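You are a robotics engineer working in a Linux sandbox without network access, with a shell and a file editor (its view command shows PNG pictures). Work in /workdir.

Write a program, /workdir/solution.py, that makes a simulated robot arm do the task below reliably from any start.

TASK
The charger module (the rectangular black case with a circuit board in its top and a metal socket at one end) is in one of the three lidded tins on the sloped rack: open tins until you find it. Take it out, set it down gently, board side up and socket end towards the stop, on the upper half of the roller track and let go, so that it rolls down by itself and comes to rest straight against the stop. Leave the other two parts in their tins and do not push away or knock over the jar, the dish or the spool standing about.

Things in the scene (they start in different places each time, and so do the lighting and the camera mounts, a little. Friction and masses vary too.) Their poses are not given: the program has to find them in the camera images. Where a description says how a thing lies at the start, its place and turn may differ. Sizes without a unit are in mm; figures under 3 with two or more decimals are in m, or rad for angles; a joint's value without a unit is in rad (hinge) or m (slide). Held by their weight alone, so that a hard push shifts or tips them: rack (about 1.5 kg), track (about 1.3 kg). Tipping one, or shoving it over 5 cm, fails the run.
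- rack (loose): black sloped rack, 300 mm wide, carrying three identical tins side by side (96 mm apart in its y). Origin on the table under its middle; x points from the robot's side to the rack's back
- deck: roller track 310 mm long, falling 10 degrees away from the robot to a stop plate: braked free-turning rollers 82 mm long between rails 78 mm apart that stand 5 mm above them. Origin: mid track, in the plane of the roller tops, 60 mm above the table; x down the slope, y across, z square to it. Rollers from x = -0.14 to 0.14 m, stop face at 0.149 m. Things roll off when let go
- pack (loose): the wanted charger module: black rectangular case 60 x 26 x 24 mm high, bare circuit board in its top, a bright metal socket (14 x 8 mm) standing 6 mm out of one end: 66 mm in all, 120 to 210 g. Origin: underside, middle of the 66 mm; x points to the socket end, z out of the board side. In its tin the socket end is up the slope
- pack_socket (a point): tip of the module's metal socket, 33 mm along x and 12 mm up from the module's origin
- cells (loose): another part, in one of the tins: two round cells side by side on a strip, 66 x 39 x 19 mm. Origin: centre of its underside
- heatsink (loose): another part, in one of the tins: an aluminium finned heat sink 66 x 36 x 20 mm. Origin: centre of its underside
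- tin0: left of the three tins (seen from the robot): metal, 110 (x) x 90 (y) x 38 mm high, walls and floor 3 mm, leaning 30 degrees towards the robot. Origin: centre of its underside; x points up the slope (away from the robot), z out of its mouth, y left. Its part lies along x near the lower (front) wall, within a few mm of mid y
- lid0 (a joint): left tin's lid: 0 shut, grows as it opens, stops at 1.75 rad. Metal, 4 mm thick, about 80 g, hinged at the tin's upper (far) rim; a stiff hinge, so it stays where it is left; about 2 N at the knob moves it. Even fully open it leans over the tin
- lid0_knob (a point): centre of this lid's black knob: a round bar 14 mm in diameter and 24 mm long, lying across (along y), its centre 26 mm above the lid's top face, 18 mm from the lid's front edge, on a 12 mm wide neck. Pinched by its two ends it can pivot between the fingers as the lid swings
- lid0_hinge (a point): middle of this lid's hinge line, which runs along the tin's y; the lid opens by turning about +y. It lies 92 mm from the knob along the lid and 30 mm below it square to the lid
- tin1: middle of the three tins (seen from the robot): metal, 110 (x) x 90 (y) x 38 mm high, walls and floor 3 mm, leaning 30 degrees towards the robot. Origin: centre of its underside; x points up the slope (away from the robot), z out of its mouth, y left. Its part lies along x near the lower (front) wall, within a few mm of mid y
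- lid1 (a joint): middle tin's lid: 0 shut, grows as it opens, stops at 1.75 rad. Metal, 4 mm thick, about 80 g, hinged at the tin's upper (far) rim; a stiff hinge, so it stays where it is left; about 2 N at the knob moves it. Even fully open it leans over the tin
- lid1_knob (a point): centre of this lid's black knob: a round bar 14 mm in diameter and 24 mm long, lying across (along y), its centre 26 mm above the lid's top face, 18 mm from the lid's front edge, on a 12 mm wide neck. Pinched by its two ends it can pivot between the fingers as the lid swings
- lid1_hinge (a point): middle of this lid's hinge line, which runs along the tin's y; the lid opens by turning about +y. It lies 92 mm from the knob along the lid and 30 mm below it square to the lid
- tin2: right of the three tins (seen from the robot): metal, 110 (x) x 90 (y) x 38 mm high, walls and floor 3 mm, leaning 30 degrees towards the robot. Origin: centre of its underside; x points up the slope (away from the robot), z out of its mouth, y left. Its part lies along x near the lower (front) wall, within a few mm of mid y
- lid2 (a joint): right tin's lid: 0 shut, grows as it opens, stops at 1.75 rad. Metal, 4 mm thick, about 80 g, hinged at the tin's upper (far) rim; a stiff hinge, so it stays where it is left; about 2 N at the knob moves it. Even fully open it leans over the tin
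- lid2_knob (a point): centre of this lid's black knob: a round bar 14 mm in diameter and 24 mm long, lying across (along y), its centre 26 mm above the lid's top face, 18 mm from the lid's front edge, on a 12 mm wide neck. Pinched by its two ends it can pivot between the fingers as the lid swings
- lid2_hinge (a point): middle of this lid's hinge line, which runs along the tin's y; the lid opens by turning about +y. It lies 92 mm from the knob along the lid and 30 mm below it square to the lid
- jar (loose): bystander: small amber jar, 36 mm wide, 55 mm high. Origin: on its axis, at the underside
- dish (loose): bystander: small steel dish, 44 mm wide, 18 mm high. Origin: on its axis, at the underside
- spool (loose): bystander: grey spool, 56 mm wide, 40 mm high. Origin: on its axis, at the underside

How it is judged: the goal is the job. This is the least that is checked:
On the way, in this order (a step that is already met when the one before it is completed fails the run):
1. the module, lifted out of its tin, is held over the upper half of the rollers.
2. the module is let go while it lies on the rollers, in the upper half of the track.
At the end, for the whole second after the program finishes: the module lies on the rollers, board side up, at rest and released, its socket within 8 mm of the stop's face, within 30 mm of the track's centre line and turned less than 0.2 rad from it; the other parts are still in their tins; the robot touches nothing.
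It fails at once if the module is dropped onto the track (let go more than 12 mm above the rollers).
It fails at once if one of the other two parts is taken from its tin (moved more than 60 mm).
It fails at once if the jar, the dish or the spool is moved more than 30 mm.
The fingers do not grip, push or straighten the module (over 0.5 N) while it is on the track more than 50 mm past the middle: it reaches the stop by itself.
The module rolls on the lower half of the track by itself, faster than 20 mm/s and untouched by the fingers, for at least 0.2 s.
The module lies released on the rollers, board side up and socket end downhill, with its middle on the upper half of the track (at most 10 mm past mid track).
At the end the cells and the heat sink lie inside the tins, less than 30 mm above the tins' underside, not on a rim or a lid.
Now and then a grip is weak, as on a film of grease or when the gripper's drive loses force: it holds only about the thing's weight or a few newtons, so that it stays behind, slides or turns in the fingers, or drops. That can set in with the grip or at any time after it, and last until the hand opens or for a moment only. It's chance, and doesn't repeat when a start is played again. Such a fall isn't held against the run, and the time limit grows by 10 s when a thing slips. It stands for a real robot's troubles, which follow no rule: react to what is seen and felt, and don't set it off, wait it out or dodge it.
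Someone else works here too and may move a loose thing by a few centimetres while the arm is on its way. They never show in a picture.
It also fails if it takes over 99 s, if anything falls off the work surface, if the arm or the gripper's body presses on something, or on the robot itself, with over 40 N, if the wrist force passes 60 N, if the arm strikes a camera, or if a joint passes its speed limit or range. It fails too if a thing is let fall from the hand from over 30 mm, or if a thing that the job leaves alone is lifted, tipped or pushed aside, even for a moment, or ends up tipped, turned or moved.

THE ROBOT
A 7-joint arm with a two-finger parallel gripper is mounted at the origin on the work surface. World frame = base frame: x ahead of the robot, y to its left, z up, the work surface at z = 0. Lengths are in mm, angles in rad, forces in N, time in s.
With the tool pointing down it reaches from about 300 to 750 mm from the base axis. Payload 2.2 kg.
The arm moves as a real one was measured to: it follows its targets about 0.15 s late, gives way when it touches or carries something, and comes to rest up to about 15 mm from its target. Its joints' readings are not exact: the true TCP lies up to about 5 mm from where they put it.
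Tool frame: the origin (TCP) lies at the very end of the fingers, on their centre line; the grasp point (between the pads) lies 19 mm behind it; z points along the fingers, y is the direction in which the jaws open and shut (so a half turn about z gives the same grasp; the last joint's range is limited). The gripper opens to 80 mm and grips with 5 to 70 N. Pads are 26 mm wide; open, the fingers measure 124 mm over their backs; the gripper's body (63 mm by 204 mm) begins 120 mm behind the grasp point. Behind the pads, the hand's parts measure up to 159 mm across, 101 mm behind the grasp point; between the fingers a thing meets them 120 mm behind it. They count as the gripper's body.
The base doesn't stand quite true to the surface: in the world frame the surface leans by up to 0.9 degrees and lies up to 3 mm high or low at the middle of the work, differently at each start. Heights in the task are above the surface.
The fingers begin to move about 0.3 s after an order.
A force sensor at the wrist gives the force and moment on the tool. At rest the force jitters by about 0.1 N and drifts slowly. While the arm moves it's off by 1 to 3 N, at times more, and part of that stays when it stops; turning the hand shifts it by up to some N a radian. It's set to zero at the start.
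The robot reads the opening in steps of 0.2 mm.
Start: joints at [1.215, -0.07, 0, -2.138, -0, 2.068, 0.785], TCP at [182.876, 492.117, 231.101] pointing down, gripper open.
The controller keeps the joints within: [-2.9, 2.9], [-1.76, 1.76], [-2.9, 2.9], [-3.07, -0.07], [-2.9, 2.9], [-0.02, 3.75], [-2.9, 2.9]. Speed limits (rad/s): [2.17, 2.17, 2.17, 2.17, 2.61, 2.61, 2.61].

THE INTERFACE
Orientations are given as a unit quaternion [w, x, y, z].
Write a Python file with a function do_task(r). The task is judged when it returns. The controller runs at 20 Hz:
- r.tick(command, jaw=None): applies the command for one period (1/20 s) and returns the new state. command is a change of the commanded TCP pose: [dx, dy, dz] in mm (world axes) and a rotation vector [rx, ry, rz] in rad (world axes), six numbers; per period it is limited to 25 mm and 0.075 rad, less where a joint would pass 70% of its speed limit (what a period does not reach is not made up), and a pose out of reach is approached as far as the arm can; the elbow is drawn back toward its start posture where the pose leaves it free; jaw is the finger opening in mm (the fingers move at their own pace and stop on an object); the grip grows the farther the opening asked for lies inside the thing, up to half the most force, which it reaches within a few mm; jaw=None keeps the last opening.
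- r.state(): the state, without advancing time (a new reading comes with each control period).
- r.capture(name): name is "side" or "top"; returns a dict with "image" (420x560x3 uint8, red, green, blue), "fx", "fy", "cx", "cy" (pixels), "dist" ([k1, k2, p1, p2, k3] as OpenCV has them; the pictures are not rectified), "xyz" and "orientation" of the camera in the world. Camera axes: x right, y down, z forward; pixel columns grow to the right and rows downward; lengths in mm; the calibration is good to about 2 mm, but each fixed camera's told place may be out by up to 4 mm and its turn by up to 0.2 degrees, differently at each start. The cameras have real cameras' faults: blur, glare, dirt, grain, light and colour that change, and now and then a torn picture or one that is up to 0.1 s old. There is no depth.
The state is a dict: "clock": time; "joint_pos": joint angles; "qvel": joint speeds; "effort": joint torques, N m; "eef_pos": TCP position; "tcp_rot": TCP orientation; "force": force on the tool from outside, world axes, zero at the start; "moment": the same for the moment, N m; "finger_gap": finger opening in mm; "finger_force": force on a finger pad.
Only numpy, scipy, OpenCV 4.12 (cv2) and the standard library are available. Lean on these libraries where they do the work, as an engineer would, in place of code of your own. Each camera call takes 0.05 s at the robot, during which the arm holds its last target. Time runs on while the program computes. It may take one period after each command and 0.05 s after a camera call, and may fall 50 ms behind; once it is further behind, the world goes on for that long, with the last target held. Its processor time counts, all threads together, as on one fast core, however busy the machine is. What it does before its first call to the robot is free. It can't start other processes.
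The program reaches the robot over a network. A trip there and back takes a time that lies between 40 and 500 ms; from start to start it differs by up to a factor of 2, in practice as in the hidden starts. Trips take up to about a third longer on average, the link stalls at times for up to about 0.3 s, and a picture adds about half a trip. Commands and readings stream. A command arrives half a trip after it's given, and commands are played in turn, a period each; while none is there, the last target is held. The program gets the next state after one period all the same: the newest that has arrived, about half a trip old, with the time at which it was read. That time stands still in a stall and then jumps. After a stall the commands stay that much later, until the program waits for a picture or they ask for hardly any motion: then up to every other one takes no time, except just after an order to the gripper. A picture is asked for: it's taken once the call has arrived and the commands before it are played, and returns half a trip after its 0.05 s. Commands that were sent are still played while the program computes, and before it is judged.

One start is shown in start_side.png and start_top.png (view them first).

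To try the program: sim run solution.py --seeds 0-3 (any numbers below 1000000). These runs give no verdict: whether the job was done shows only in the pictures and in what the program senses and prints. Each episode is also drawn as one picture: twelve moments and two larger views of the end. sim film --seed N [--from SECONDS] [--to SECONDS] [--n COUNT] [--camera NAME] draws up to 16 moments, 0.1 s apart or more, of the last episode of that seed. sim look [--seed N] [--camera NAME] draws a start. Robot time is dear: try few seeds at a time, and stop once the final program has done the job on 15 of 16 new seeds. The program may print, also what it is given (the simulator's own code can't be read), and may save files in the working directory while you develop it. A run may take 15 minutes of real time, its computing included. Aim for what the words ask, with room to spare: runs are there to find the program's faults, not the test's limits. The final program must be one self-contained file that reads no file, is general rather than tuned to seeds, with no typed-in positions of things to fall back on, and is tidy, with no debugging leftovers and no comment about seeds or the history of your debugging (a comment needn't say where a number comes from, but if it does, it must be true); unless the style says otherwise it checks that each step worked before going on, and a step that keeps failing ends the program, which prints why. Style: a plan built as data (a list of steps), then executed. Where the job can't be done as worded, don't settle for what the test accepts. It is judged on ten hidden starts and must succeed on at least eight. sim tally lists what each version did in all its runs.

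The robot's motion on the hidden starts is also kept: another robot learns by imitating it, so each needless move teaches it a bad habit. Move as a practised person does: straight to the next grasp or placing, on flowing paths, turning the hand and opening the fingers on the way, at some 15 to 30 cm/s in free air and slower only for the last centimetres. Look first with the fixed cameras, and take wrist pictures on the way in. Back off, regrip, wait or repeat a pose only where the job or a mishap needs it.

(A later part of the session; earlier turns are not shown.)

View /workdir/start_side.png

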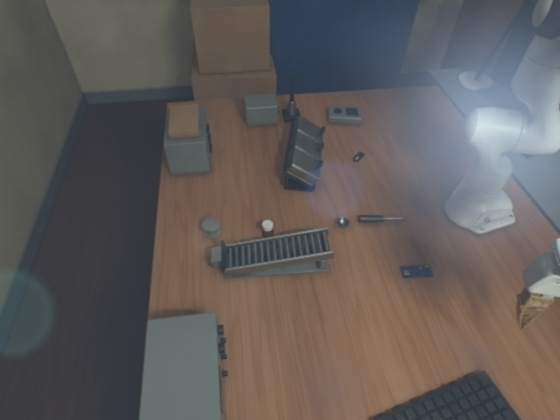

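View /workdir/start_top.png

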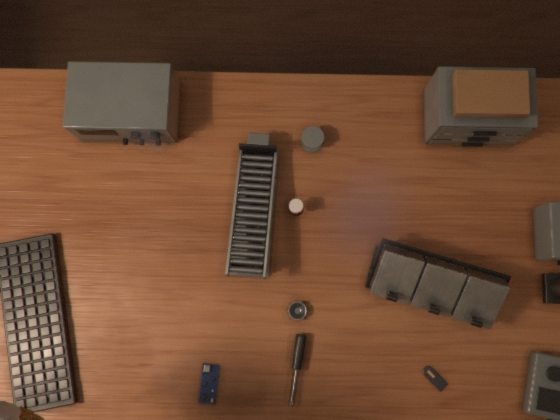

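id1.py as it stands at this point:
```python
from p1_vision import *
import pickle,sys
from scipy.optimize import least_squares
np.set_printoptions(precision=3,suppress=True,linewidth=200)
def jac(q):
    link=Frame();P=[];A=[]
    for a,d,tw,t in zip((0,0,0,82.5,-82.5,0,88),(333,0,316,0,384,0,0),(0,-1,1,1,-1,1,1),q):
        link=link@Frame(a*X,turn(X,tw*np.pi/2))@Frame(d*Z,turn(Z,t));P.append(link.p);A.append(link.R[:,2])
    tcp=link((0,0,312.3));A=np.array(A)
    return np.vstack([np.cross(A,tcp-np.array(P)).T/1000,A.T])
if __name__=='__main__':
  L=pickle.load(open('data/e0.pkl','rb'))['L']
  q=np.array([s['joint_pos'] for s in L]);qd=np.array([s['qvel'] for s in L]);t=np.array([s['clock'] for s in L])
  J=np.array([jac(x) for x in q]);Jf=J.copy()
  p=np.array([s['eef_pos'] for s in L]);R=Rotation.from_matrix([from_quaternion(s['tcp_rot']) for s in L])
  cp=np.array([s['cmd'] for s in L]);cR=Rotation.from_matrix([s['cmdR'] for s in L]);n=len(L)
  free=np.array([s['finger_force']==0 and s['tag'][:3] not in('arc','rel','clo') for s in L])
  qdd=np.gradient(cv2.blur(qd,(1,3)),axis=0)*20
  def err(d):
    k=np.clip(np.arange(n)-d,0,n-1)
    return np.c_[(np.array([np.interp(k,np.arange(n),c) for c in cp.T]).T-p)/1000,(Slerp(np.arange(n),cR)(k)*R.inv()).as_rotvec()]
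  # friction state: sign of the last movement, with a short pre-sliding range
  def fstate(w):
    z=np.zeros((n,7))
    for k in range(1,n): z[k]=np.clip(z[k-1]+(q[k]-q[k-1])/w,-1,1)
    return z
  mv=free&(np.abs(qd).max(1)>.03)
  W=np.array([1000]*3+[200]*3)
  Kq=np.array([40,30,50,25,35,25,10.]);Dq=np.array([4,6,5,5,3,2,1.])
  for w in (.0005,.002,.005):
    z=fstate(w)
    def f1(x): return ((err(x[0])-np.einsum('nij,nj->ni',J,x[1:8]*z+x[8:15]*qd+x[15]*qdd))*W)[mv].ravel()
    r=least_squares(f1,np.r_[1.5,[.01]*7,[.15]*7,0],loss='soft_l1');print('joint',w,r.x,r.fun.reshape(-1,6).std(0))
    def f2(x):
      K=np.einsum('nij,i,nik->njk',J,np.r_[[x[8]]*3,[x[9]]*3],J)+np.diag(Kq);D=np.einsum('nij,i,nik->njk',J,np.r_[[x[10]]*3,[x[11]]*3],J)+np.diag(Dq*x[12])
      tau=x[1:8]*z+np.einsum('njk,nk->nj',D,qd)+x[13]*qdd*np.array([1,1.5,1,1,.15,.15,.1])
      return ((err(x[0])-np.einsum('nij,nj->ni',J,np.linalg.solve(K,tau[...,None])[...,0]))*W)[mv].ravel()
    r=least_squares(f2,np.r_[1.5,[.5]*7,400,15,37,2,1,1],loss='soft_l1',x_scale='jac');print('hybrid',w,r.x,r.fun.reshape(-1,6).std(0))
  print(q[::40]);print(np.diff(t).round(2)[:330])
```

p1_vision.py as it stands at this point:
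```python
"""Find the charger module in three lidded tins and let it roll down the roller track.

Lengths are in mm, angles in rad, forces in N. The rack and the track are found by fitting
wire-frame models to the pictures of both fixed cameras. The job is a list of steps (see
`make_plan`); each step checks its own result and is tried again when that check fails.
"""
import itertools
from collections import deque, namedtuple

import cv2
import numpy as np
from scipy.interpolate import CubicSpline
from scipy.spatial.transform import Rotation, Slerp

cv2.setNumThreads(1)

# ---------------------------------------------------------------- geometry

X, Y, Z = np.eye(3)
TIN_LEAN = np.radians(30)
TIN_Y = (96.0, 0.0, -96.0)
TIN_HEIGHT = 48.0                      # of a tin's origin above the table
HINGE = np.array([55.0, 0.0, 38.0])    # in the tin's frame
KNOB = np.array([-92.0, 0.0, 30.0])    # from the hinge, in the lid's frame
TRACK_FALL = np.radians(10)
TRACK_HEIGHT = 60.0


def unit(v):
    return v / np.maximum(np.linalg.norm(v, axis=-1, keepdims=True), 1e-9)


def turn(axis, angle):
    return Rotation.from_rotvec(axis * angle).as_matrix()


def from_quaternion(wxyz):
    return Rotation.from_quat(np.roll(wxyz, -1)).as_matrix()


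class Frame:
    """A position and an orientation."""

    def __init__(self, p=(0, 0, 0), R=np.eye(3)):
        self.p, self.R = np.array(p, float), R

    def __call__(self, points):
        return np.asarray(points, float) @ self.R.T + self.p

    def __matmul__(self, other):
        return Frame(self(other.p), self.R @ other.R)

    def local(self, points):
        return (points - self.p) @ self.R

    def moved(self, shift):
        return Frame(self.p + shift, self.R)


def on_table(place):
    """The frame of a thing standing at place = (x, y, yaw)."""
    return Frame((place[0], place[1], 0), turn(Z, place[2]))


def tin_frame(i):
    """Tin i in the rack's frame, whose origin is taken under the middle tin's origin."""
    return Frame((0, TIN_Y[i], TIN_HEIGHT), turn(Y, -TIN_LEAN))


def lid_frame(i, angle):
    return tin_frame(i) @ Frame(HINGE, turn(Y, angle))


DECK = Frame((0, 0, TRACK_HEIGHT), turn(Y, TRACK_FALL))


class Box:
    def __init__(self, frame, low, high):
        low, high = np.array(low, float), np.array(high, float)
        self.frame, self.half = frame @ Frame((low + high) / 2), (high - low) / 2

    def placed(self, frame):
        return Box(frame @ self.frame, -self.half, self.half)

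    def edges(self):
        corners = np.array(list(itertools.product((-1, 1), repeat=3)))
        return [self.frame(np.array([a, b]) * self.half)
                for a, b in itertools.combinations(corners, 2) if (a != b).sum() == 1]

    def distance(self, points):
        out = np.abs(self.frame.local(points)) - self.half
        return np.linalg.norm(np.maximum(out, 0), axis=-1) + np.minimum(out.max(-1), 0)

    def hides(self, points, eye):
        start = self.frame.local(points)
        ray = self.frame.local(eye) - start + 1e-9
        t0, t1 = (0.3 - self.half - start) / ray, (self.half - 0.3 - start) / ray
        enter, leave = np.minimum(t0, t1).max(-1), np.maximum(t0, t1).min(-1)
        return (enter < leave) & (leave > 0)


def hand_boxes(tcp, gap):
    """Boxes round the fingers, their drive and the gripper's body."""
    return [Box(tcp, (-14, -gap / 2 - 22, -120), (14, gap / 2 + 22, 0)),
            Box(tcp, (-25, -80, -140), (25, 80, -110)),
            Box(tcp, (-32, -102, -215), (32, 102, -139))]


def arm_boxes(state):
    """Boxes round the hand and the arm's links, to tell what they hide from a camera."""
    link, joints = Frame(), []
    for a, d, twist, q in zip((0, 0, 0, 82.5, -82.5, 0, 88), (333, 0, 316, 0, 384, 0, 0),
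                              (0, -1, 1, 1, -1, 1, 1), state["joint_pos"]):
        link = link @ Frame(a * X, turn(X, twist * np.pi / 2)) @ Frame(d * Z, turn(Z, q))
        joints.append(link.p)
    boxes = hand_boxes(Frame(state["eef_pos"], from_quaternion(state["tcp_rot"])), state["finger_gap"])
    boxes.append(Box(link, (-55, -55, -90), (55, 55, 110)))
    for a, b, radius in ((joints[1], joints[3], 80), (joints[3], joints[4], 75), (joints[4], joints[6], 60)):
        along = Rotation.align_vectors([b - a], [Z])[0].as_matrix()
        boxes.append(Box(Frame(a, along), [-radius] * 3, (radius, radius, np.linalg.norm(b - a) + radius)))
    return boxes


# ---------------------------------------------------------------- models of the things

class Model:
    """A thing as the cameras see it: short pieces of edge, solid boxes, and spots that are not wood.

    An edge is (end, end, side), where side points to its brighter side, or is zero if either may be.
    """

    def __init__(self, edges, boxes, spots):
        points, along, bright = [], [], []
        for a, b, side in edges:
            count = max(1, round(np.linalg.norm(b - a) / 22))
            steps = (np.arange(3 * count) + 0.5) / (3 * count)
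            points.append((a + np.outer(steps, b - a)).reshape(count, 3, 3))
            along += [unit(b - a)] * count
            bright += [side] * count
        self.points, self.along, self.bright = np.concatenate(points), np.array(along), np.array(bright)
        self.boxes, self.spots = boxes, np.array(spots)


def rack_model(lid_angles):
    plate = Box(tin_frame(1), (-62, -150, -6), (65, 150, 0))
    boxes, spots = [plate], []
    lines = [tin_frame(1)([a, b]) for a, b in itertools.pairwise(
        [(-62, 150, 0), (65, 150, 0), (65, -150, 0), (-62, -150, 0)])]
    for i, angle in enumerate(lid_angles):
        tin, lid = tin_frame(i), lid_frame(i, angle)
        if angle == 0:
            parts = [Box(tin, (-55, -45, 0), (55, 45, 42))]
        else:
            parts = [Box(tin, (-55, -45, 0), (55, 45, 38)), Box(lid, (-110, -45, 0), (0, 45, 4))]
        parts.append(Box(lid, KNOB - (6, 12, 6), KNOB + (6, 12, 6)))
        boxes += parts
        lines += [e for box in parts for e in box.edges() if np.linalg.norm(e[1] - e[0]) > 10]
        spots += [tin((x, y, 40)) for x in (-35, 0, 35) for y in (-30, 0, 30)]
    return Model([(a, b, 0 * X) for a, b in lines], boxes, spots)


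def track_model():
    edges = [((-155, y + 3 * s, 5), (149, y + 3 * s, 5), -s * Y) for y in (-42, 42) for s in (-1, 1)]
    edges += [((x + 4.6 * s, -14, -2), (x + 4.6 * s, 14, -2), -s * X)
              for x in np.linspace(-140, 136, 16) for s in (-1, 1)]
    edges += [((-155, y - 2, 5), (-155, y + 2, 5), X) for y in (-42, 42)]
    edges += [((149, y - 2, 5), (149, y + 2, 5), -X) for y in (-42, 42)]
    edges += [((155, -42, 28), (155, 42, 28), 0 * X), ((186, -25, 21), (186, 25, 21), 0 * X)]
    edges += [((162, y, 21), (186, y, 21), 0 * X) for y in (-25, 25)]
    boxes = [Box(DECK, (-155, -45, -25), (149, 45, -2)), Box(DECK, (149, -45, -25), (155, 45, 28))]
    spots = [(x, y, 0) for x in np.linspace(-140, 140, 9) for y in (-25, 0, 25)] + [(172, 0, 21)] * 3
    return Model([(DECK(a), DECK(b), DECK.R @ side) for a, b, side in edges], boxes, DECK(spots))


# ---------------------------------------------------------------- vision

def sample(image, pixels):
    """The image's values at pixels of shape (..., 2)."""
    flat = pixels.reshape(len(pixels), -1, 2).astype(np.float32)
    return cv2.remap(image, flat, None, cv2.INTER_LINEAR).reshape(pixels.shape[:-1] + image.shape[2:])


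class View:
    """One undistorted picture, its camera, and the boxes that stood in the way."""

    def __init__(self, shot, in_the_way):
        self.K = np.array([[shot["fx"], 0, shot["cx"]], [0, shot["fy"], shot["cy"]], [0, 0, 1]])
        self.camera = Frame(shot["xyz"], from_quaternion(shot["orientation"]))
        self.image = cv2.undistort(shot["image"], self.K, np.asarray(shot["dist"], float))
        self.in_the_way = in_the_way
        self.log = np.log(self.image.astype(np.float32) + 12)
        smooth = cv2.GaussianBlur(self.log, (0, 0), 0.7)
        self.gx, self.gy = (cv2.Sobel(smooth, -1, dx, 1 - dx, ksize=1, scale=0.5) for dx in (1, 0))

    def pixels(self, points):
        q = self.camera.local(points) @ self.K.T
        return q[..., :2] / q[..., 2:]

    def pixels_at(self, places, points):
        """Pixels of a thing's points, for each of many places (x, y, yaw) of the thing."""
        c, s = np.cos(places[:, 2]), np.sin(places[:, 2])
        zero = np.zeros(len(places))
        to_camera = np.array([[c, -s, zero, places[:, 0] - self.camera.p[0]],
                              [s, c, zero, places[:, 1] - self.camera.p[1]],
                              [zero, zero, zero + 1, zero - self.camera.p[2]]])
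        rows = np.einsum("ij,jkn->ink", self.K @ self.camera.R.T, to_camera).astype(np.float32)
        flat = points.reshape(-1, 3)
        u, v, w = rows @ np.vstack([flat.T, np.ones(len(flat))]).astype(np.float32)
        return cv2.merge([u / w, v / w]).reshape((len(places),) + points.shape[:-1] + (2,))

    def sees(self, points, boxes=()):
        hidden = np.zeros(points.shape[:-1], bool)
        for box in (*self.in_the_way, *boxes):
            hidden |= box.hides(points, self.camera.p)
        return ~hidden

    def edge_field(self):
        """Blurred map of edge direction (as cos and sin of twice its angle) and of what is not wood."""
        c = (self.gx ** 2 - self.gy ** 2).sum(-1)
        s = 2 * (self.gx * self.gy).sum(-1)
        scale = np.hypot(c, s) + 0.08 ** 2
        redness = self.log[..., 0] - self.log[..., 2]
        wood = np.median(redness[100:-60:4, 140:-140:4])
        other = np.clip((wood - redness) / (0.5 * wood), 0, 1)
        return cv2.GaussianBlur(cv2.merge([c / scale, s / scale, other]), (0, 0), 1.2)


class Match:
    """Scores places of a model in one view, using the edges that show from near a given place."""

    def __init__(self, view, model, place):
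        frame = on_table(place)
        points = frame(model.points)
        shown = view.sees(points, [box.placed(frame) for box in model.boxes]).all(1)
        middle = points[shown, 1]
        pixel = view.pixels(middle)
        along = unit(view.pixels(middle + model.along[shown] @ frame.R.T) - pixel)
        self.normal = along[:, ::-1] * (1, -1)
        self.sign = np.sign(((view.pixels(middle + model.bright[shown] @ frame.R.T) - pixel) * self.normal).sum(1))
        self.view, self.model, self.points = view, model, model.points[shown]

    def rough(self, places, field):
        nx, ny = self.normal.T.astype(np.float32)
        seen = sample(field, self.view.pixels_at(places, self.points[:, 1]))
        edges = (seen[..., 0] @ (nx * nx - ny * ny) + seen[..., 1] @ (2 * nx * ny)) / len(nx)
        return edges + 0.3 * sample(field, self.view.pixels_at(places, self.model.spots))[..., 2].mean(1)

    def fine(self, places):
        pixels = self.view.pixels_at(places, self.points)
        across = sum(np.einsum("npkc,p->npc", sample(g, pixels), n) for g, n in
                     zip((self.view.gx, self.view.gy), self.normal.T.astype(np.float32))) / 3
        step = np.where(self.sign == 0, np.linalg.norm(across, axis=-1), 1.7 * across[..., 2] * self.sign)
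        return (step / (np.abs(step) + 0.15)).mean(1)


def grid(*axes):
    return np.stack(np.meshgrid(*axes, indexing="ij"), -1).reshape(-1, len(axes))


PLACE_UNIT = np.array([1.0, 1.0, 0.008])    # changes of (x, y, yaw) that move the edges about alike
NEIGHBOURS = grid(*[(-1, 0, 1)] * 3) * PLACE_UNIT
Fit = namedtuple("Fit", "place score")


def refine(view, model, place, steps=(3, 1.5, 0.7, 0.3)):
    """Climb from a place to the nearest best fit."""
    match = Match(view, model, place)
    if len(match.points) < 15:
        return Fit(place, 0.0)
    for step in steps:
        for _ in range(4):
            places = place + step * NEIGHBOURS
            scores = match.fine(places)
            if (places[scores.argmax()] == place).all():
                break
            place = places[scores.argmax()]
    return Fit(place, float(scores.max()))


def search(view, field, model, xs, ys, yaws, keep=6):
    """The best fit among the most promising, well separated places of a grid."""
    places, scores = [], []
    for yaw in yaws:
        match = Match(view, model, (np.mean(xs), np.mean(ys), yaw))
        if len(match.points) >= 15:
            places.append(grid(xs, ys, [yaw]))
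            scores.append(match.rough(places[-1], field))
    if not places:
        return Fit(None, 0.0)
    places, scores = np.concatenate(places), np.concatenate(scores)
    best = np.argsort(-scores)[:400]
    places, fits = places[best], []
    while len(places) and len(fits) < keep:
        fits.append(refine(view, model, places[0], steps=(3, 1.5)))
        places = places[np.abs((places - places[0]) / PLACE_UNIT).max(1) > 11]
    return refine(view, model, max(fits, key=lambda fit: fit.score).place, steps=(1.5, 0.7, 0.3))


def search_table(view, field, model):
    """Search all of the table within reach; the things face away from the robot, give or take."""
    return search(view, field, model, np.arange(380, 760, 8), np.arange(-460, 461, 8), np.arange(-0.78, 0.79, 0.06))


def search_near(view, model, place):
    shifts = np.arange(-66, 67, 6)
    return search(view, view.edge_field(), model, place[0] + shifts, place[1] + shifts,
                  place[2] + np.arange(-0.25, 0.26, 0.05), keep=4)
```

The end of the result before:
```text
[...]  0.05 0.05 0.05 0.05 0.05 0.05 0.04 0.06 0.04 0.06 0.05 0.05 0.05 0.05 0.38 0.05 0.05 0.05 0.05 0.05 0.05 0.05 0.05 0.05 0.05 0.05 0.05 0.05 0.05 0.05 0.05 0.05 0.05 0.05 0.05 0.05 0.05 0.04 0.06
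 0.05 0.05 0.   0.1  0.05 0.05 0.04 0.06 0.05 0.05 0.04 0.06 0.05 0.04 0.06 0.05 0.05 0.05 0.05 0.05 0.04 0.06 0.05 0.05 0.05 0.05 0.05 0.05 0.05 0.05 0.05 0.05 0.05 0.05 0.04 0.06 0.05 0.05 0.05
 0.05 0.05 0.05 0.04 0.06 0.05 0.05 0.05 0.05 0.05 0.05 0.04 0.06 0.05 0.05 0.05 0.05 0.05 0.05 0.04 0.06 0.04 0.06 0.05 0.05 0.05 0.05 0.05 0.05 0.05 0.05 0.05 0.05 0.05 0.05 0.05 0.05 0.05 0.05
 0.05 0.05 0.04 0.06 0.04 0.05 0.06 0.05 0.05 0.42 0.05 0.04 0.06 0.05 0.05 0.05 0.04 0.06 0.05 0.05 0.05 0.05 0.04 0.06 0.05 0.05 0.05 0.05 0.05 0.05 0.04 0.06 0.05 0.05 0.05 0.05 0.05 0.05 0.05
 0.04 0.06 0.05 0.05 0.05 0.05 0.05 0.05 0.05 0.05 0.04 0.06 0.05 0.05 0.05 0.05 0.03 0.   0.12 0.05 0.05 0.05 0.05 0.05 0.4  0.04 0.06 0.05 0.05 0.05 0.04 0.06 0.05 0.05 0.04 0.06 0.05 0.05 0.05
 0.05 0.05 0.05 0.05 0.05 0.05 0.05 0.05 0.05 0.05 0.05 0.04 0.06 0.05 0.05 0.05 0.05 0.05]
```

```bash
cd /workdir; cat > plot.py <<'E'
import cv2,numpy as np
def plot(panels,fn,W=1600,H=200):
    ims=[]
    cols=[(0,0,220),(0,150,0),(220,0,0),(0,160,200),(160,0,160),(80,80,80)]
    for name,ys in panels:
        im=np.full((H,W,3),255,np.uint8);m=max(np.abs(y).max() for y in ys)+1e-9
        cv2.line(im,(0,H//2),(W,H//2),(200,200,200));cv2.line(im,(0,0),(W,0),(0,0,0))
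        for c,y in zip(cols,ys):
            cv2.polylines(im,[np.c_[np.linspace(0,W,len(y)),H/2-y/m*(H/2-3)].astype(np.int32)],False,c,1,cv2.LINE_AA)
        cv2.putText(im,f'{name} max {m:.3g}',(5,15),0,.5,(0,0,0));ims.append(im)
    cv2.imwrite(fn,np.vstack(ims))
E
cat > id2.py <<'E'
exec(open('id1.py').read().split("  for w in")[0])
from plot import plot
e=np.einsum('nij,nj->ni',np.linalg.pinv(J),err(1.5))
plot([(f'j{j+1} e(red) .2*qd(green)',[e[:,j],.2*qd[:,j]]) for j in range(7)]+[('free',[free*1.])],'z.png')
E
python3 id2.py
```

View /workdir/z.png

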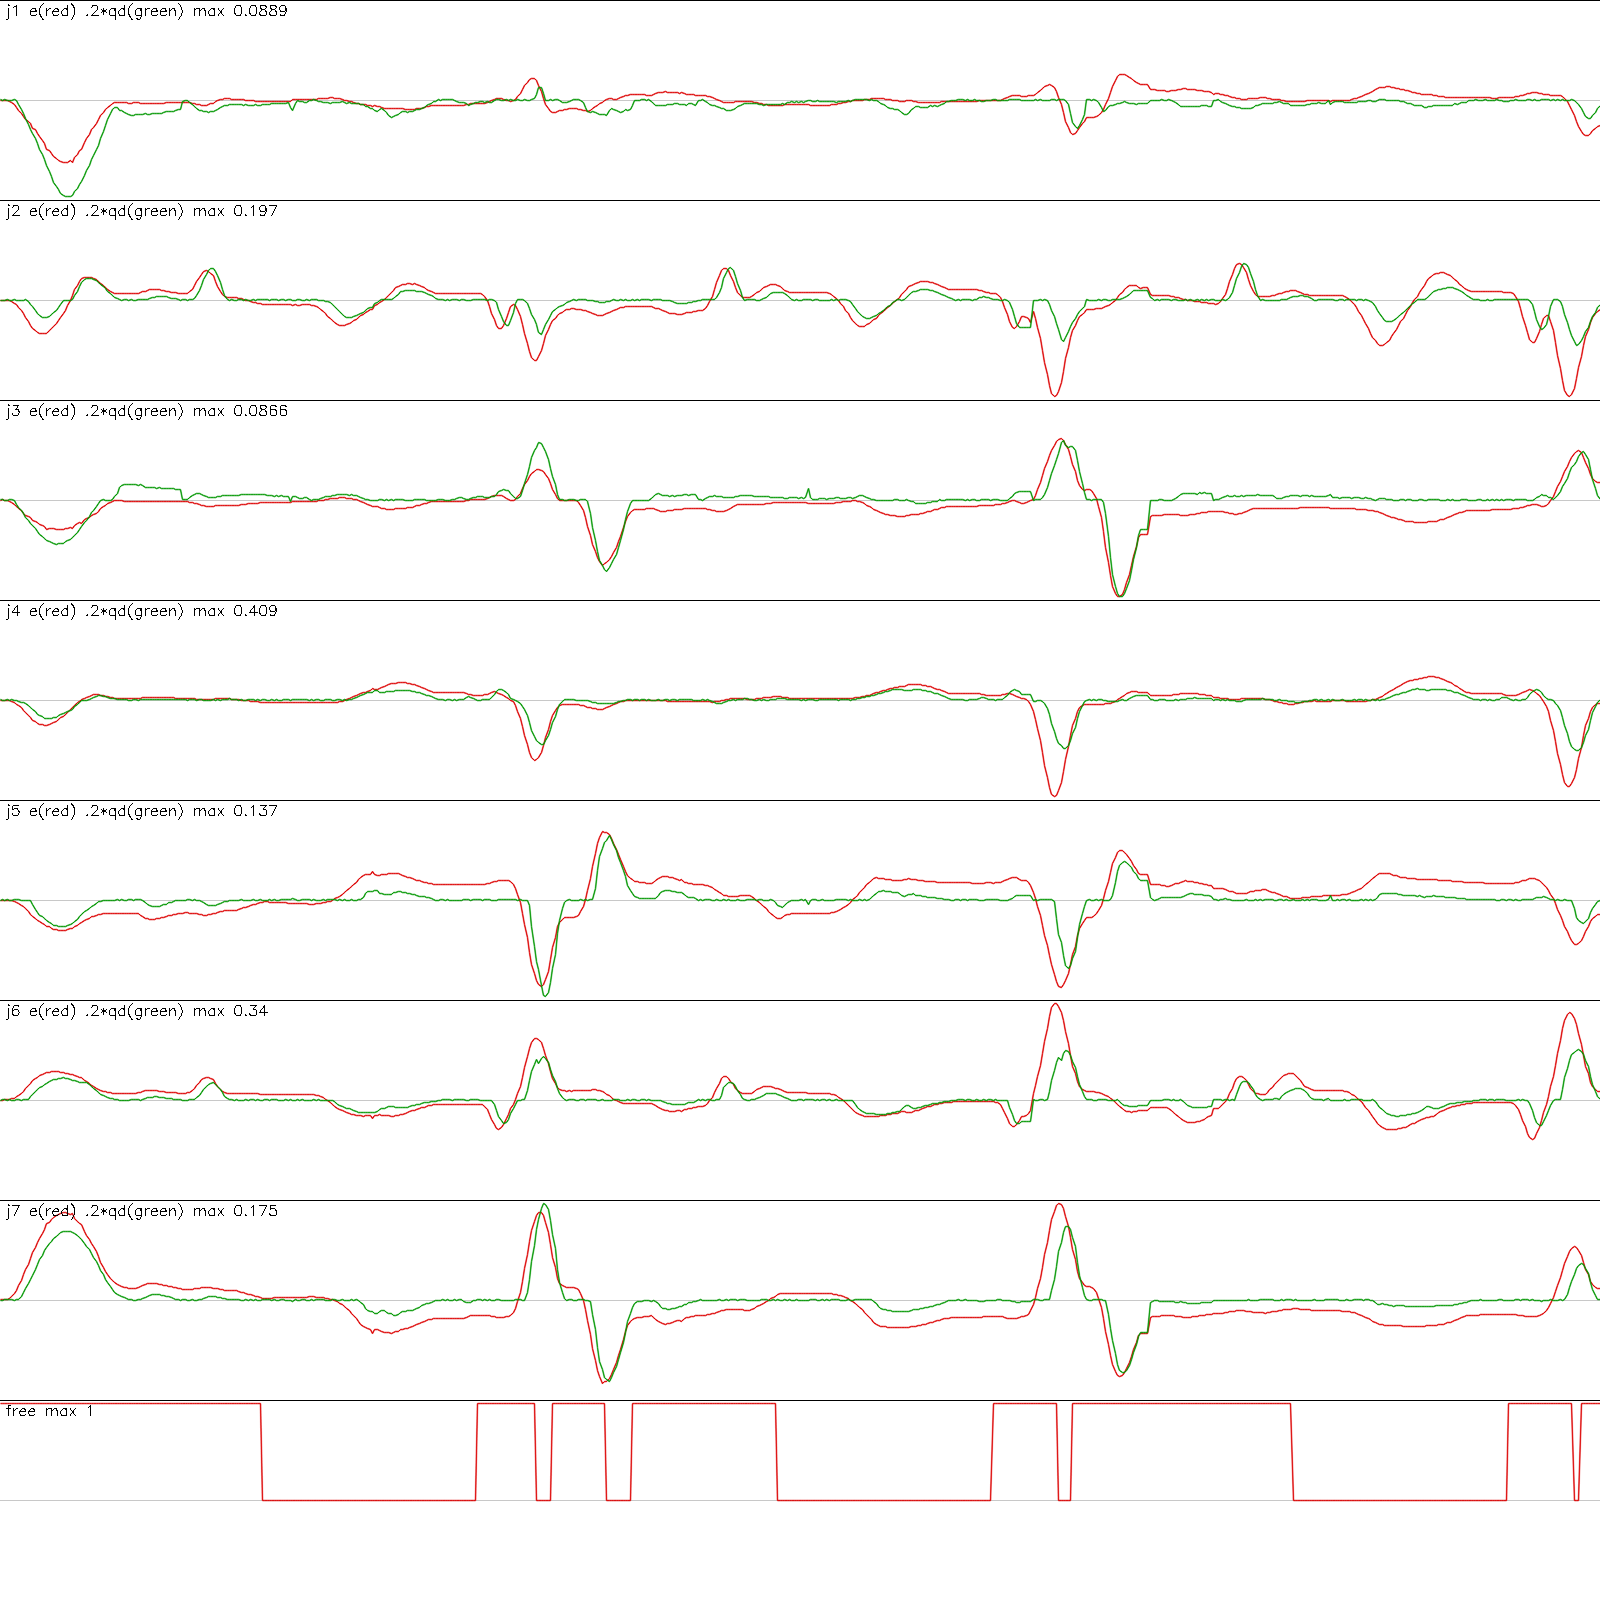

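```bash
cd /workdir; sed -i 's/mv=free&/mv=(np.arange(n)<470)\&free\&/; s/print(q\[::40\]).*/pass/' id1.py; python3 id1.py; python3 -c "
import pickle,numpy as np
L=pickle.load(open('data/e0.pkl','rb'))['L'];t=np.array([s['clock'] for s in L]);d=np.diff(t)
print([(i,round(x,2)) for i,x in enumerate(d.tolist()) if abs(x-.05)>.03])
for s in L[::40]: print(s['tag'],s['force'].round(1),s['moment'].round(2))"
```

```text
joint 0.0005 [ 5.823  0.002  0.008 -0.001  0.002  0.02   0.019  0.025 -0.091 -0.034 -0.041 -0.003 -0.039  0.003 -0.008  0.001] [5.366 2.229 4.49  1.339 2.445 1.794]
hybrid 0.0005 [ 4.357  0.12   0.212  0.007  0.196  0.772  0.653  0.268 23.002  1.709 -6.384  0.148  0.564  0.19 ] [5.189 2.137 6.079 1.276 2.022 1.432]
joint 0.002 [ 6.391  0.002  0.008 -0.002  0.002  0.021  0.018  0.025 -0.122 -0.058 -0.062 -0.025 -0.067 -0.022 -0.037  0.003] [5.001 2.205 4.438 1.31  2.508 1.718]
hybrid 0.002 [ 4.473  0.076  0.205 -0.041  0.185  0.747  0.638  0.263 24.914  1.449 -6.176  0.11   0.534  0.189] [5.146 2.119 5.976 1.295 2.102 1.397]
joint 0.005 [ 6.665  0.002  0.007 -0.002  0.002  0.021  0.018  0.026 -0.135 -0.068 -0.073 -0.035 -0.078 -0.035 -0.051  0.004] [4.851 2.15  4.386 1.3   2.589 1.666]
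hybrid 0.005 [ 4.452  0.065  0.172 -0.047  0.142  0.735  0.632  0.26  23.571  1.23  -5.937  0.093  0.55   0.178] [5.241 2.099 5.925 1.329 2.288 1.356]
[(77, 0.38), (131, 0.38), (158, 0.0), (159, 0.1), (243, 0.42), (290, 0.0), (291, 0.12), (297, 0.4), (436, 0.0), (437, 0.0), (438, 0.0), (439, 0.0), (440, 0.26), (463, 0.38), (487, 0.0), (488, 0.0), (489, 0.0), (490, 0.23), (517, 0.64), (540, 0.0), (541, 0.0), (542, 0.0), (543, 0.21)]
pre0 [-0.  -0.   0.1] [ 0.02 -0.01  0.01]
pre0 [ 3.1 -4.7  0.6] [-0.04  0.18 -0.06]
in0 [ 2.7 -3.8  0.5] [ 0.05  0.26 -0.06]
close0 [ 2.8 -3.5  0.5] [ 0.05  0.25 -0.06]
arc0 [ 0.9 -3.8 -2.6] [ 0.13  1.25 -0.09]
rel0 [ 3.  -3.6  0.6] [ 0.06  0.29 -0.06]
up0 [ 2.3 -3.2  0.7] [ 0.15  0.6  -0.06]
set1 [ 3.  -3.7  0.5] [ 0.06  0.29 -0.06]
in1 [ 2.9 -3.8  0.4] [ 0.05  0.18 -0.06]
arc1 [ 1.9 -3.4 -0.4] [ 0.03  0.71 -0.11]
arc1 [-0.7 -3.8  1.4] [ 0.01  1.54 -0.13]
up1 [ 2.7 -3.2  0.6] [ 0.06  0.26 -0.07]
pre2 [ 2.4 -3.9  2.1] [ 0.07  0.43 -0.08]
in2 [ 3.4 -3.6  0.7] [ 0.06  0.19 -0.05]
close2 [ 3.  -3.5  0.7] [ 0.05  0.29 -0.06]
arc2 [ 1.3 -4.  -2.6] [-0.08  1.48 -0.1 ]
rel2 [ 1.5 -3.8 -0.3] [ 0.07  0.85 -0.03]
up2 [ 1.7 -3.2  0.6] [ 0.12  0.71 -0.06]
```

```bash
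cd /workdir; cat > id3.py <<'E'
from id1 import *
from plot import plot
def fk(q):
    link=Frame()
    for a,d,tw,t in zip((0,0,0,82.5,-82.5,0,88),(333,0,316,0,384,0,0),(0,-1,1,1,-1,1,1),q):
        link=link@Frame(a*X,turn(X,tw*np.pi/2))@Frame(d*Z,turn(Z,t))
    return link@Frame((0,0,312.3),turn(Z,-.785))
def ik(q,p,R,q3):
    q=q.copy()
    for _ in range(4):
        f=fk(q);e=np.r_[(p-f.p)/1000,Rotation.from_matrix(R@f.R.T).as_rotvec()];J=jac(q);Ji=np.linalg.pinv(J)
        q=q+Ji@e
    return q
def pull(q,q0,g):
    J=jac(q);return q+g*(np.eye(7)-np.linalg.pinv(J)@J)@(q0-q)
if __name__=='__main__':
  L=pickle.load(open('data/e0.pkl','rb'))['L'][:436]
  q=np.array([s['joint_pos'] for s in L]);t=np.array([s['clock'] for s in L]);q0=np.array([1.215,-.07,0,-2.138,0,2.068,.785])
  for g in (0,.02,.05,.1,.2):
    c=q[0];C=[]
    for s in L: c=ik(pull(c,q0,g),s['cmd'],s['cmdR'],0);C.append(c)
    C=np.array(C);print(g,(C[:-4]-q[4:]).std(0),np.abs(np.diff(C,axis=0)).max(0)*20)
    if g==.05: plot([(f'j{j+1}',[C[:,j]-C[:,j].mean(),q[:,j]-C[:,j].mean(),3*(np.r_[[C[0,j]]*4,C[:-4,j]]-q[:,j])]) for j in range(7)],'z.png')
E
python3 id3.py
```

View /workdir/z.png

```text
0 [0.131 0.023 0.133 0.025 0.051 0.031 0.042] [0.397 0.351 0.335 0.95  0.819 0.763 0.981]
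0.02 [0.123 0.023 0.124 0.025 0.057 0.031 0.047] [0.402 0.361 0.294 0.946 0.847 0.748 1.   ]
0.05 [0.122 0.023 0.122 0.025 0.056 0.031 0.046] [0.407 0.359 0.33  0.947 0.832 0.751 0.99 ]
0.1 [0.123 0.023 0.122 0.025 0.056 0.031 0.046] [0.412 0.358 0.372 0.947 0.816 0.754 0.979]
0.2 [0.123 0.023 0.122 0.025 0.055 0.031 0.046] [0.416 0.356 0.416 0.948 0.799 0.758 0.967]
```

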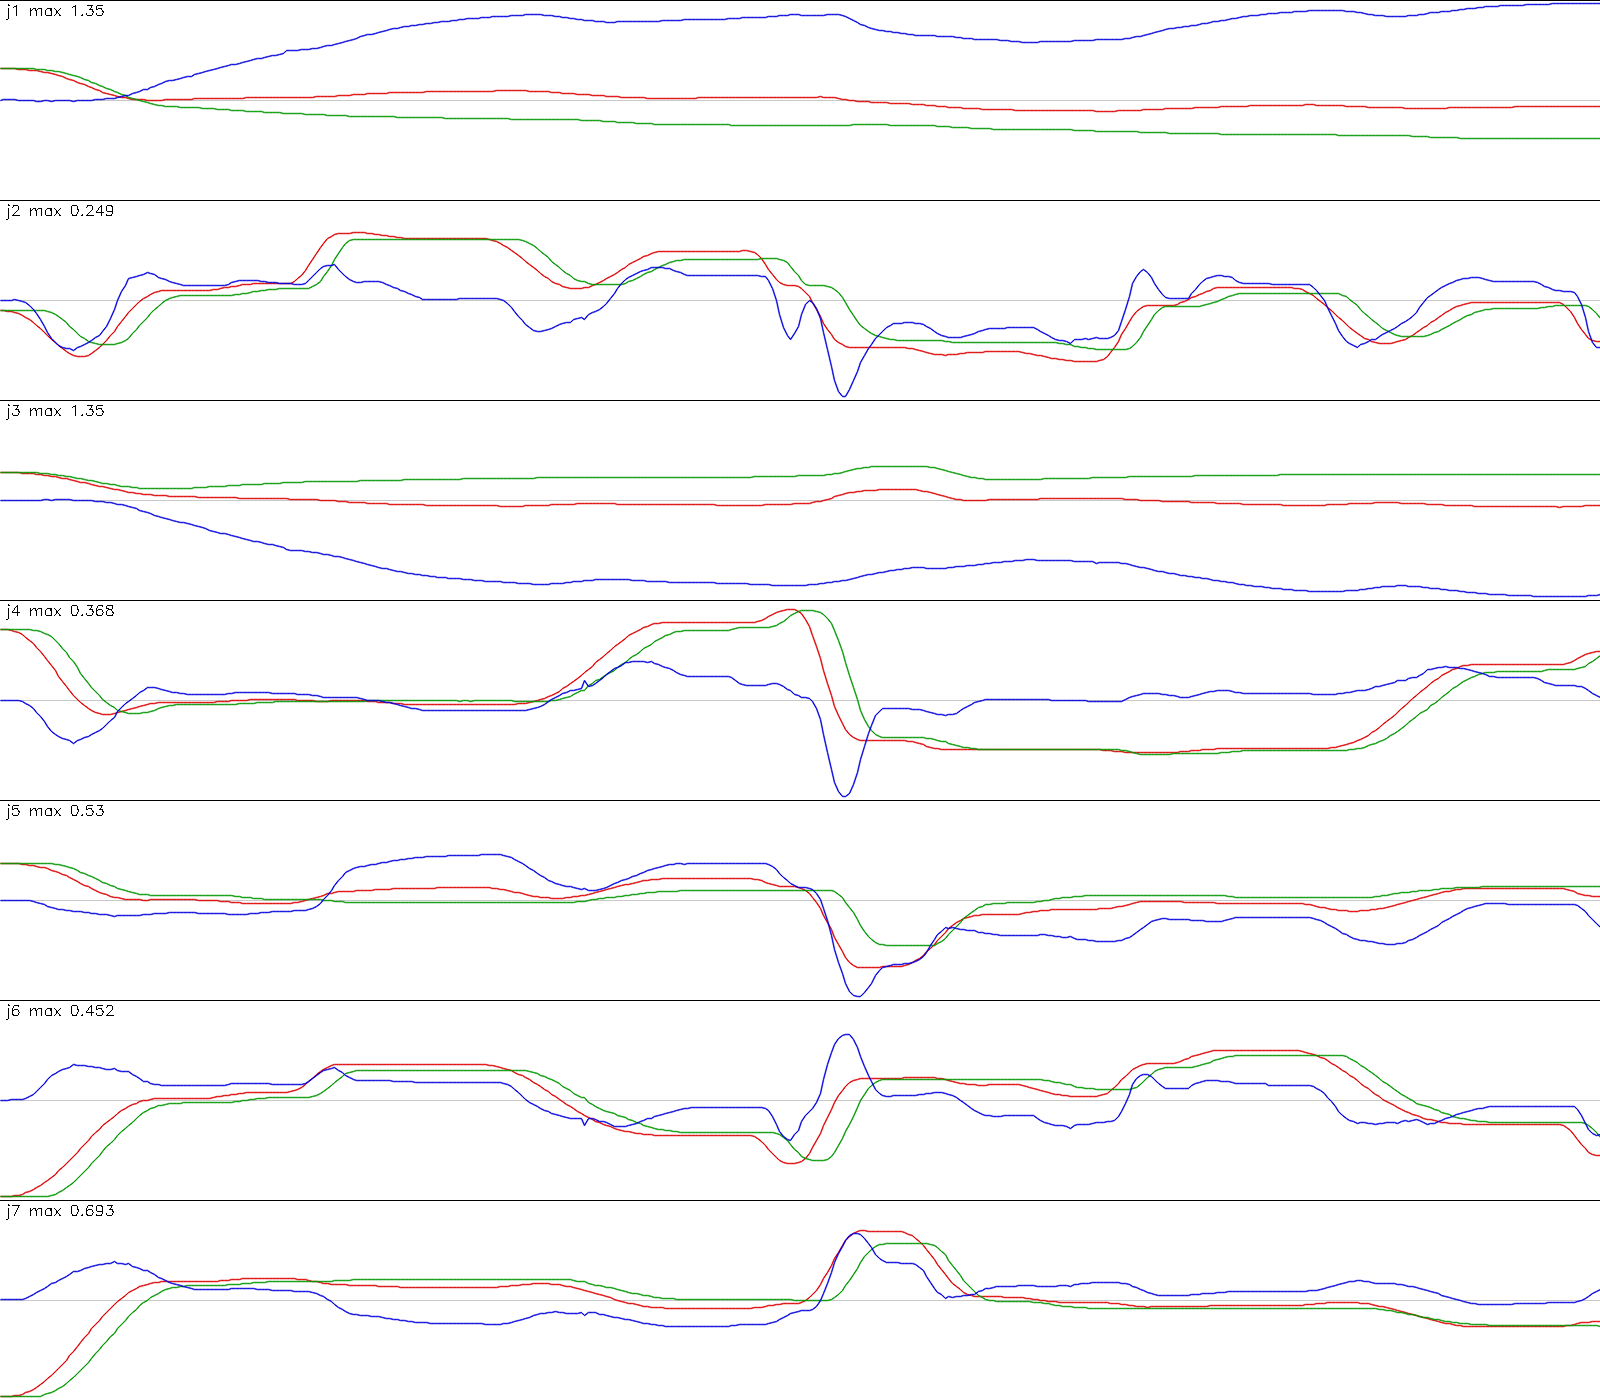

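```bash
cd /workdir; cat > id4.py <<'E'
from id3 import *
def frames(q):
    link=Frame();o=[]
    for a,d,tw,t in zip((0,0,0,82.5,-82.5,0,88),(333,0,316,0,384,0,0),(0,-1,1,1,-1,1,1),q):
        link=link@Frame(a*X,turn(X,tw*np.pi/2))@Frame(d*Z,turn(Z,t));o.append(link)
    return o
ms=[4.97,.647,3.23,3.59,1.226,1.667,.736+1.0];cs=[(4,2,-48),(-3,-29,3),(28,39,-67),(-53,104,27),(-12,41,-38),(60,-14,-10),(4,0,125)]
def mass(q):
    F=frames(q);M=np.eye(7)*.1
    for i in range(7):
        Jv=np.zeros((3,7));Jw=np.zeros((3,7))
        for j in range(i+1): Jw[:,j]=F[j].R[:,2];Jv[:,j]=np.cross(Jw[:,j],F[i](cs[i])-F[j].p)/1000
        M+=ms[i]*Jv.T@Jv+.015*Jw.T@Jw
    return M
def jac_at(q,z):
    F=frames(q);A=np.array([f.R[:,2] for f in F]);P=np.array([f.p for f in F])
    return np.vstack([np.cross(A,F[6]((0,0,z))-P).T/1000,A.T])
if __name__=='__main__':
  L=pickle.load(open('data/e0.pkl','rb'))['L'][:436];n=len(L)
  q=np.array([s['joint_pos'] for s in L]);t=np.array([s['clock'] for s in L])
  C=np.array([ik(q[min(k+5,n-1)],s['cmd'],s['cmdR'],0) for k,s in enumerate(L)])
  J=np.array([jac(x) for x in q]);M=np.array([mass(x) for x in q]);Jf=np.array([jac_at(x,107) for x in q])
  free=np.array([s['tag'][:3] not in('arc','rel','clo') for s in L]);free[228:238]=0;free[258:270]=0
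  def sim(x,Jc):
    K=np.einsum('nij,i,nik->njk',Jc,np.r_[[x[8]]*3,[x[9]]*3],Jc)+np.diag(np.array([40,30,50,25,35,25,10.])*x[13]);D=np.einsum('nij,i,nik->njk',Jc,np.r_[[x[10]]*3,[x[11]]*3],Jc)+np.diag(np.array([4,6,5,5,3,2,1.])*x[12])
    h=.025;kk=np.arange(2*n)/2-x[0];Cc=np.array([np.interp(kk,np.arange(n),c) for c in C.T]).T
    y=q[0].copy();v=np.zeros(7);Y=[];f=np.zeros(7)
    for k in range(n):
        if not free[k]: y=q[k].copy();v=L[k]['qvel']*1;Y.append(y);continue
        A=M[k]*x[14]+h*D[k]+h*h*K[k]
        for s in range(2):
            b=M[k]@v*x[14]+h*K[k]@(Cc[max(0,2*k+s-1)]-y)
            for it in range(6): v=np.linalg.solve(A+h*np.diag(np.abs(x[1:8])/np.sqrt(v*v+(.003 if it else .05)**2)),b)
            y=y+h*v
        Y.append(y)
    return np.einsum('nij,nj->ni',J,np.array(Y)-q)*([1000]*3+[200]*3)
  for nm,Jc in (('flange',Jf),('tcp',J)):
    r=least_squares(lambda x:sim(x,Jc).ravel(),np.r_[1.5,[.8]*7,400,15,37,2,1,1,1],loss='soft_l1',x_scale=np.r_[1,[.5]*7,400,15,37,2,1,1,1],max_nfev=25,diff_step=1e-3);e=r.fun.reshape(-1,6);print(nm,r.x,e[free].std(0))
    plot([(str(j),[e[:,j]]) for j in range(6)],f'z_{nm}.png')
E
OMP_NUM_THREADS=1 python3 id4.py
```

```text
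flange [  2.453   2.139   1.662   1.251   1.232   1.35    1.377   0.49  816.849   9.777  48.713   1.825   1.703   1.544   1.747] [1.059 0.638 1.538 0.418 0.473 0.399]
tcp [  3.342   1.278   0.822   0.746   1.103   2.996   2.677   0.896 214.938  -2.178 -10.22    0.435   2.001   2.763   0.472] [1.75  0.785 2.032 0.419 0.765 0.772]
```

```bash
cd /workdir; cat > p2_arm.py <<'E'


# ---------------------------------------------------------------- the arm

PERIOD = 0.05
FAST, BRISK, SLOW = 260.0, 140.0, 55.0    # mm/s
TURN_RADIUS = 260.0                       # a turn of one radian takes as long as this many mm
STEP_LIMITS = 0.6 * PERIOD * np.array([2.17] * 4 + [2.61] * 3)

# The arm's servo, modelled in SI units as springs and dampers at the joints and at the flange.
JOINT_SPRING = np.array([40, 30, 50, 25, 35, 25, 10.0])
JOINT_DAMPER = np.array([4.4, 6.6, 5.5, 5.5, 3.3, 2.2, 1.1])
JOINT_INERTIA = np.array([0.4, 0.8, 0.4, 0.2, 0.12, 0.12, 0.11])
JOINT_FRICTION = np.array([1.1, 1.0, 0.8, 0.75, 0.8, 0.8, 0.3])
FLANGE_SPRING = np.repeat([530, 6.3], 3)
FLANGE_DAMPER = np.repeat([31, 1.2], 3)
FLANGE_INERTIA = np.repeat([4.5, 0.0], 3)
TO_METRES = np.repeat([1e-3, 1], 3)


def difference(a, b):
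    """The shift and the rotation vector that lead from frame b to frame a."""
    return np.r_[a.p - b.p, Rotation.from_matrix(a.R @ b.R.T).as_rotvec()]


def displaced(frame, change):
    return Frame(frame.p + change[:3], Rotation.from_rotvec(change[3:]).as_matrix() @ frame.R)


def jacobian(links, point):
    axes = np.array([link.R[:, 2] for link in links])
    return np.vstack([np.cross(axes, point - np.array([link.p for link in links])).T / 1000, axes.T])


def flowing_path(start, legs):
    """Poses, one per period, along straight legs (goal, speed) with the corners and ends rounded."""
    poses, times = [start], [0.0]
    for goal, speed in legs:
        change = difference(goal, poses[-1])
        duration = max(np.linalg.norm(change[:3]) / speed, np.linalg.norm(change[3:]) * TURN_RADIUS / FAST)
        poses.append(goal)
        times.append(times[-1] + max(duration, 1e-3))
    window = np.hanning(12)[1:-1]
    clock = np.arange(1 - len(window), times[-1] / PERIOD + len(window)) * PERIOD
    changes = np.array([difference(pose, start) for pose in poses])
    smooth = [np.convolve(np.interp(clock, times, c), window / window.sum(), "valid") for c in changes.T]
    return [displaced(start, change) for change in np.transpose(smooth)[1:]]


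class Arm:
    """Follows paths closely by leading the soft servo and by trimming away what error remains."""

    def __init__(self, robot):
        self.robot = robot
        self.state = robot.state()
        self.goal = self.command = self.tcp
        self.recent = deque([self.goal] * 10, maxlen=10)
        self.velocity, self.trim, self.sliding = np.zeros(6), np.zeros(6), np.zeros(7)

    @property
    def tcp(self):
        return Frame(self.state["eef_pos"], from_quaternion(self.state["tcp_rot"]))

    @property
    def gap(self):
        return self.state["finger_gap"]

    @property
    def force(self):
        return np.asarray(self.state["force"])

    def step(self, goal, ahead=None, jaw=None, trim=True):
        """Spend one period on reaching goal, with the pose ahead due after it."""
        velocity = difference(ahead or goal, goal) * TO_METRES / PERIOD
        links = link_frames(self.state["joint_pos"])
        at_tcp, at_flange = jacobian(links, self.tcp.p), jacobian(links, links[-1]((0, 0, 107)))
        to_joints = np.linalg.pinv(at_tcp)

        def matrix(joints, flange):
            return np.diag(joints) + at_flange.T @ (flange[:, None] * at_flange)

        speeds = to_joints @ (velocity + self.velocity) / 2
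        self.sliding = np.clip(self.sliding + np.clip(to_joints @ velocity * PERIOD / 0.002, -0.7, 0.7), -1, 1)
        torque = (matrix(JOINT_DAMPER, FLANGE_DAMPER) @ speeds + JOINT_FRICTION * self.sliding
                  + matrix(JOINT_INERTIA, FLANGE_INERTIA) @ to_joints @ (velocity - self.velocity) / PERIOD)
        lead = at_tcp @ np.linalg.solve(matrix(JOINT_SPRING, FLANGE_SPRING), torque) / TO_METRES
        if trim:
            limit = np.repeat([15, 0.06], 3)
            self.trim = np.clip(self.trim + 0.09 * self.off_path(), -limit, limit)

        change = difference(displaced(goal, lead + self.trim), self.command)
        change /= max(1, np.linalg.norm(change[:3]) / 24, np.linalg.norm(change[3:]) / 0.07,
                      np.abs(to_joints @ (change * TO_METRES) / STEP_LIMITS).max())
        self.command, self.goal, self.velocity = displaced(self.command, change), goal, velocity
        self.recent.append(goal)
        clock = self.state["clock"]
        self.state = self.robot.tick(change, jaw)
        self.stalled = self.state["clock"] == clock

    def off_path(self):
        """The error from the nearest of the recent goals, since the link's delay is not known."""
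        points = np.array([goal.p for goal in self.recent])
        legs = np.diff(points, axis=0)
        share = np.clip(((self.tcp.p - points[:-1]) * legs).sum(1) / ((legs ** 2).sum(1) + 1e-9), 0, 1)
        i = np.linalg.norm(points[:-1] + share[:, None] * legs - self.tcp.p, axis=1).argmin()
        nearest = displaced(self.recent[i], share[i] * difference(self.recent[i + 1], self.recent[i]))
        return difference(nearest, self.tcp)

    def move(self, *legs, jaw=None, stop=None, trim=True):
        """Follow the legs. If stop() comes true, halt where the arm is and return False."""
        path = flowing_path(self.goal, legs)
        for goal, ahead in zip(path, path[1:] + [None]):
            self.step(goal, ahead, jaw, trim)
            if stop and stop():
                self.stay()
                return False
        return True

    def stay(self):
        """Make the place where the arm is its goal."""
        self.goal = Frame(self.tcp.p, self.goal.R)
        self.recent.extend([self.goal] * self.recent.maxlen)
        self.velocity = np.zeros(6)

    def wait(self, seconds, until=None, jaw=None, trim=False):
        """Hold the goal until a condition comes true; return whether it did in time."""
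        for _ in range(round(seconds / PERIOD)):
            if until and until():
                return True
            self.step(self.goal, None, jaw, trim)
        return False

    def look(self, camera):
        shot = self.robot.capture(camera)
        self.state = self.robot.state()
        return View(shot, arm_boxes(self.state))
E
python3 - <<'E'
s=open('p1_vision.py').read()
old=s[s.index('def arm_boxes'):s.index('    for a, b, radius in')]
new='''def link_frames(joint_angles):
    links = [Frame()]
    for a, d, twist, q in zip((0, 0, 0, 82.5, -82.5, 0, 88), (333, 0, 316, 0, 384, 0, 0),
                              (0, -1, 1, 1, -1, 1, 1), joint_angles):
        links.append(links[-1] @ Frame(a * X, turn(X, twist * np.pi / 2)) @ Frame(d * Z, turn(Z, q)))
    return links[1:]


def arm_boxes(state):
    """Boxes round the hand and the arm's links, to tell what they hide from a camera."""
    links = link_frames(state["joint_pos"])
    joints = [link.p for link in links]
    boxes = hand_boxes(Frame(state["eef_pos"], from_quaternion(state["tcp_rot"])), state["finger_gap"])
    boxes.append(Box(links[-1], (-50, -50, -90), (50, 50, 110)))
'''
open('p1_vision.py','w').write(s.replace(old,new))
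E
cat > t2.py <<'E'
from id4 import *
exec(open('p2_arm.py').read())
import time
class Plant:
    def __init__(s,fs=1,delay=2,seed=0):
        s.x=np.array([2.453,2.139,1.662,1.251,1.232,1.35,1.377,.49,816.849,9.777,48.713,1.825,1.703,1.544,1.747]);s.x[1:8]*=fs*np.random.default_rng(seed).uniform(.8,1.2,7)
        s.q=np.array([1.215,-.07,0,-2.138,0,2.068,.785]);s.c=s.q.copy();s.v=np.zeros(7);s.t=0;s.Q=deque([np.zeros(6)]*delay);s.cmd=fk(s.q)
    def state(s):
        f=fk(s.q);return dict(clock=s.t,joint_pos=s.q.copy(),eef_pos=f.p,tcp_rot=np.roll(Rotation.from_matrix(f.R).as_quat(),1),finger_gap=50,qvel=s.v)
    def tick(s,c,jaw=None):
        s.Q.append(c);s.cmd=displaced(s.cmd,s.Q.popleft());t=s.c.copy();t[2]=0;s.c=ik(pull(s.c,t,.08),s.cmd.p,s.cmd.R,0);x=s.x;Jc=jac_at(s.q,107);M=mass(s.q)*x[14]
        K=Jc.T@np.diag(np.repeat(x[8:10],3))@Jc+np.diag(JOINT_SPRING*x[13]);D=Jc.T@np.diag(np.repeat(x[10:12],3))@Jc+np.diag(np.array([4,6,5,5,3,2,1.])*x[12]);h=.025
        for _ in range(2):
            b=M@s.v+h*K@(s.c-s.q)
            for it in range(6): s.v=np.linalg.solve(M+h*D+h*h*K+h*np.diag(x[1:8]/np.sqrt(s.v**2+(.003 if it else .05)**2)),b)
            s.q=s.q+h*s.v
        s.t+=.05;return s.state()
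np.set_printoptions(precision=1)
for fs,dl,pl in ((1,2,(533,103,-.21)),(.7,2,(499,-209,.39)),(1.3,3,(590,303,.35)),(1,6,(533,103,-.21))):
    a=Arm(Plant(fs,dl,dl));F=on_table(pl);hand=lambda t:F.R@turn(Y,-np.radians(t))@np.diag([1.,-1,-1]);out=[]
    def mv(*l):
        E=[];a.move(*l,stop=lambda:E.append(np.linalg.norm(a.off_path()[:3])));a.wait(.35,trim=True);out.append(f'{max(E):.0f}|{(a.tcp.p-a.goal.p)@F.R}')
    for i in range(2):
        R=hand(10);kn=lambda t:(F@lid_frame(i,t))(KNOB)+R[:,2]*12
        mv((Frame(kn(0)-R[:,2]*50,R),FAST));mv((Frame(kn(0),R),90));mv(*[(Frame(kn(t),R),120) for t in np.linspace(0,1.65,15)[1:]])
        y=TIN_Y[i];mv((Frame(F((5,y,240)),R),BRISK),(Frame(F((-60,y,240)),hand(14)),FAST),(Frame(F((-95,y,170)),hand(20)),FAST))
    mv((Frame((F@tin_frame(1))((-22,0,50)),hand(20)),BRISK),(Frame((F@tin_frame(1))((-22,0,10)),hand(20)),SLOW))
    print(fs,dl,round(a.robot.t,1),*out)
t=time.process_time();a.robot.tick=lambda c,j:a.state;a.wait(5,trim=True);print((time.process_time()-t)/100)
E
OMP_NUM_THREADS=1 python3 t2.py
```

```text
1 2 16.6 3|[ 4.   0.5 -0.7] 4|[-1.6 -0.5 -0.9] 4|[ 1.  -0.8 -0.2] 6|[-0.2 -1.8  3.3] 8|[ 0.   3.7 -3.5] 5|[ 0.5 -0.7  2.1] 5|[ 1.9 -1.4 -0. ] 6|[-1.1 -2.9  1.2] 5|[ 1.7  0.5 -1.8]
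0.7 2 17.6 2|[ 0.7 -2.7 -1.6] 6|[-1.3 -0.1 -2.2] 3|[ 0.9  0.2 -0.3] 5|[2.8 0.1 5.9] 9|[-1.7 -4.  -5.6] 7|[1.9 0.7 0.7] 6|[ 1.2  0.3 -0.5] 4|[ 3.1 -1.4  0.2] 4|[ 0.7 -0.3  0.3]
1.3 3 16.3 5|[ 1.8 -0.  -0.3] 3|[ 0.7  2.1 -0.4] 5|[ 0.3 -1.9 -0.8] 3|[-1.4  3.3 -0.9] 4|[ 1.  -0.4 -0.6] 2|[ 0.8  0.8 -0. ] 5|[-0.9 -1.8 -1.1] 2|[-1.3  2.6 -1.1] 3|[ 0.4 -0.1  1.6]
1 6 16.6 6|[ 3.1  3.5 -3.4] 7|[-1.9 -2.1 -0.8] 4|[ 1.5 -1.  -0.1] 6|[-2.4 -2.6  1.6] 5|[-1.6  5.3 -6.7] 9|[ 5.  -5.  -1.3] 8|[ 1.2 -3.5 -2.4] 7|[-3.9 -1.  -0.7] 5|[ 2.  -1.8 -2.8]
0.0005171814000000019
```

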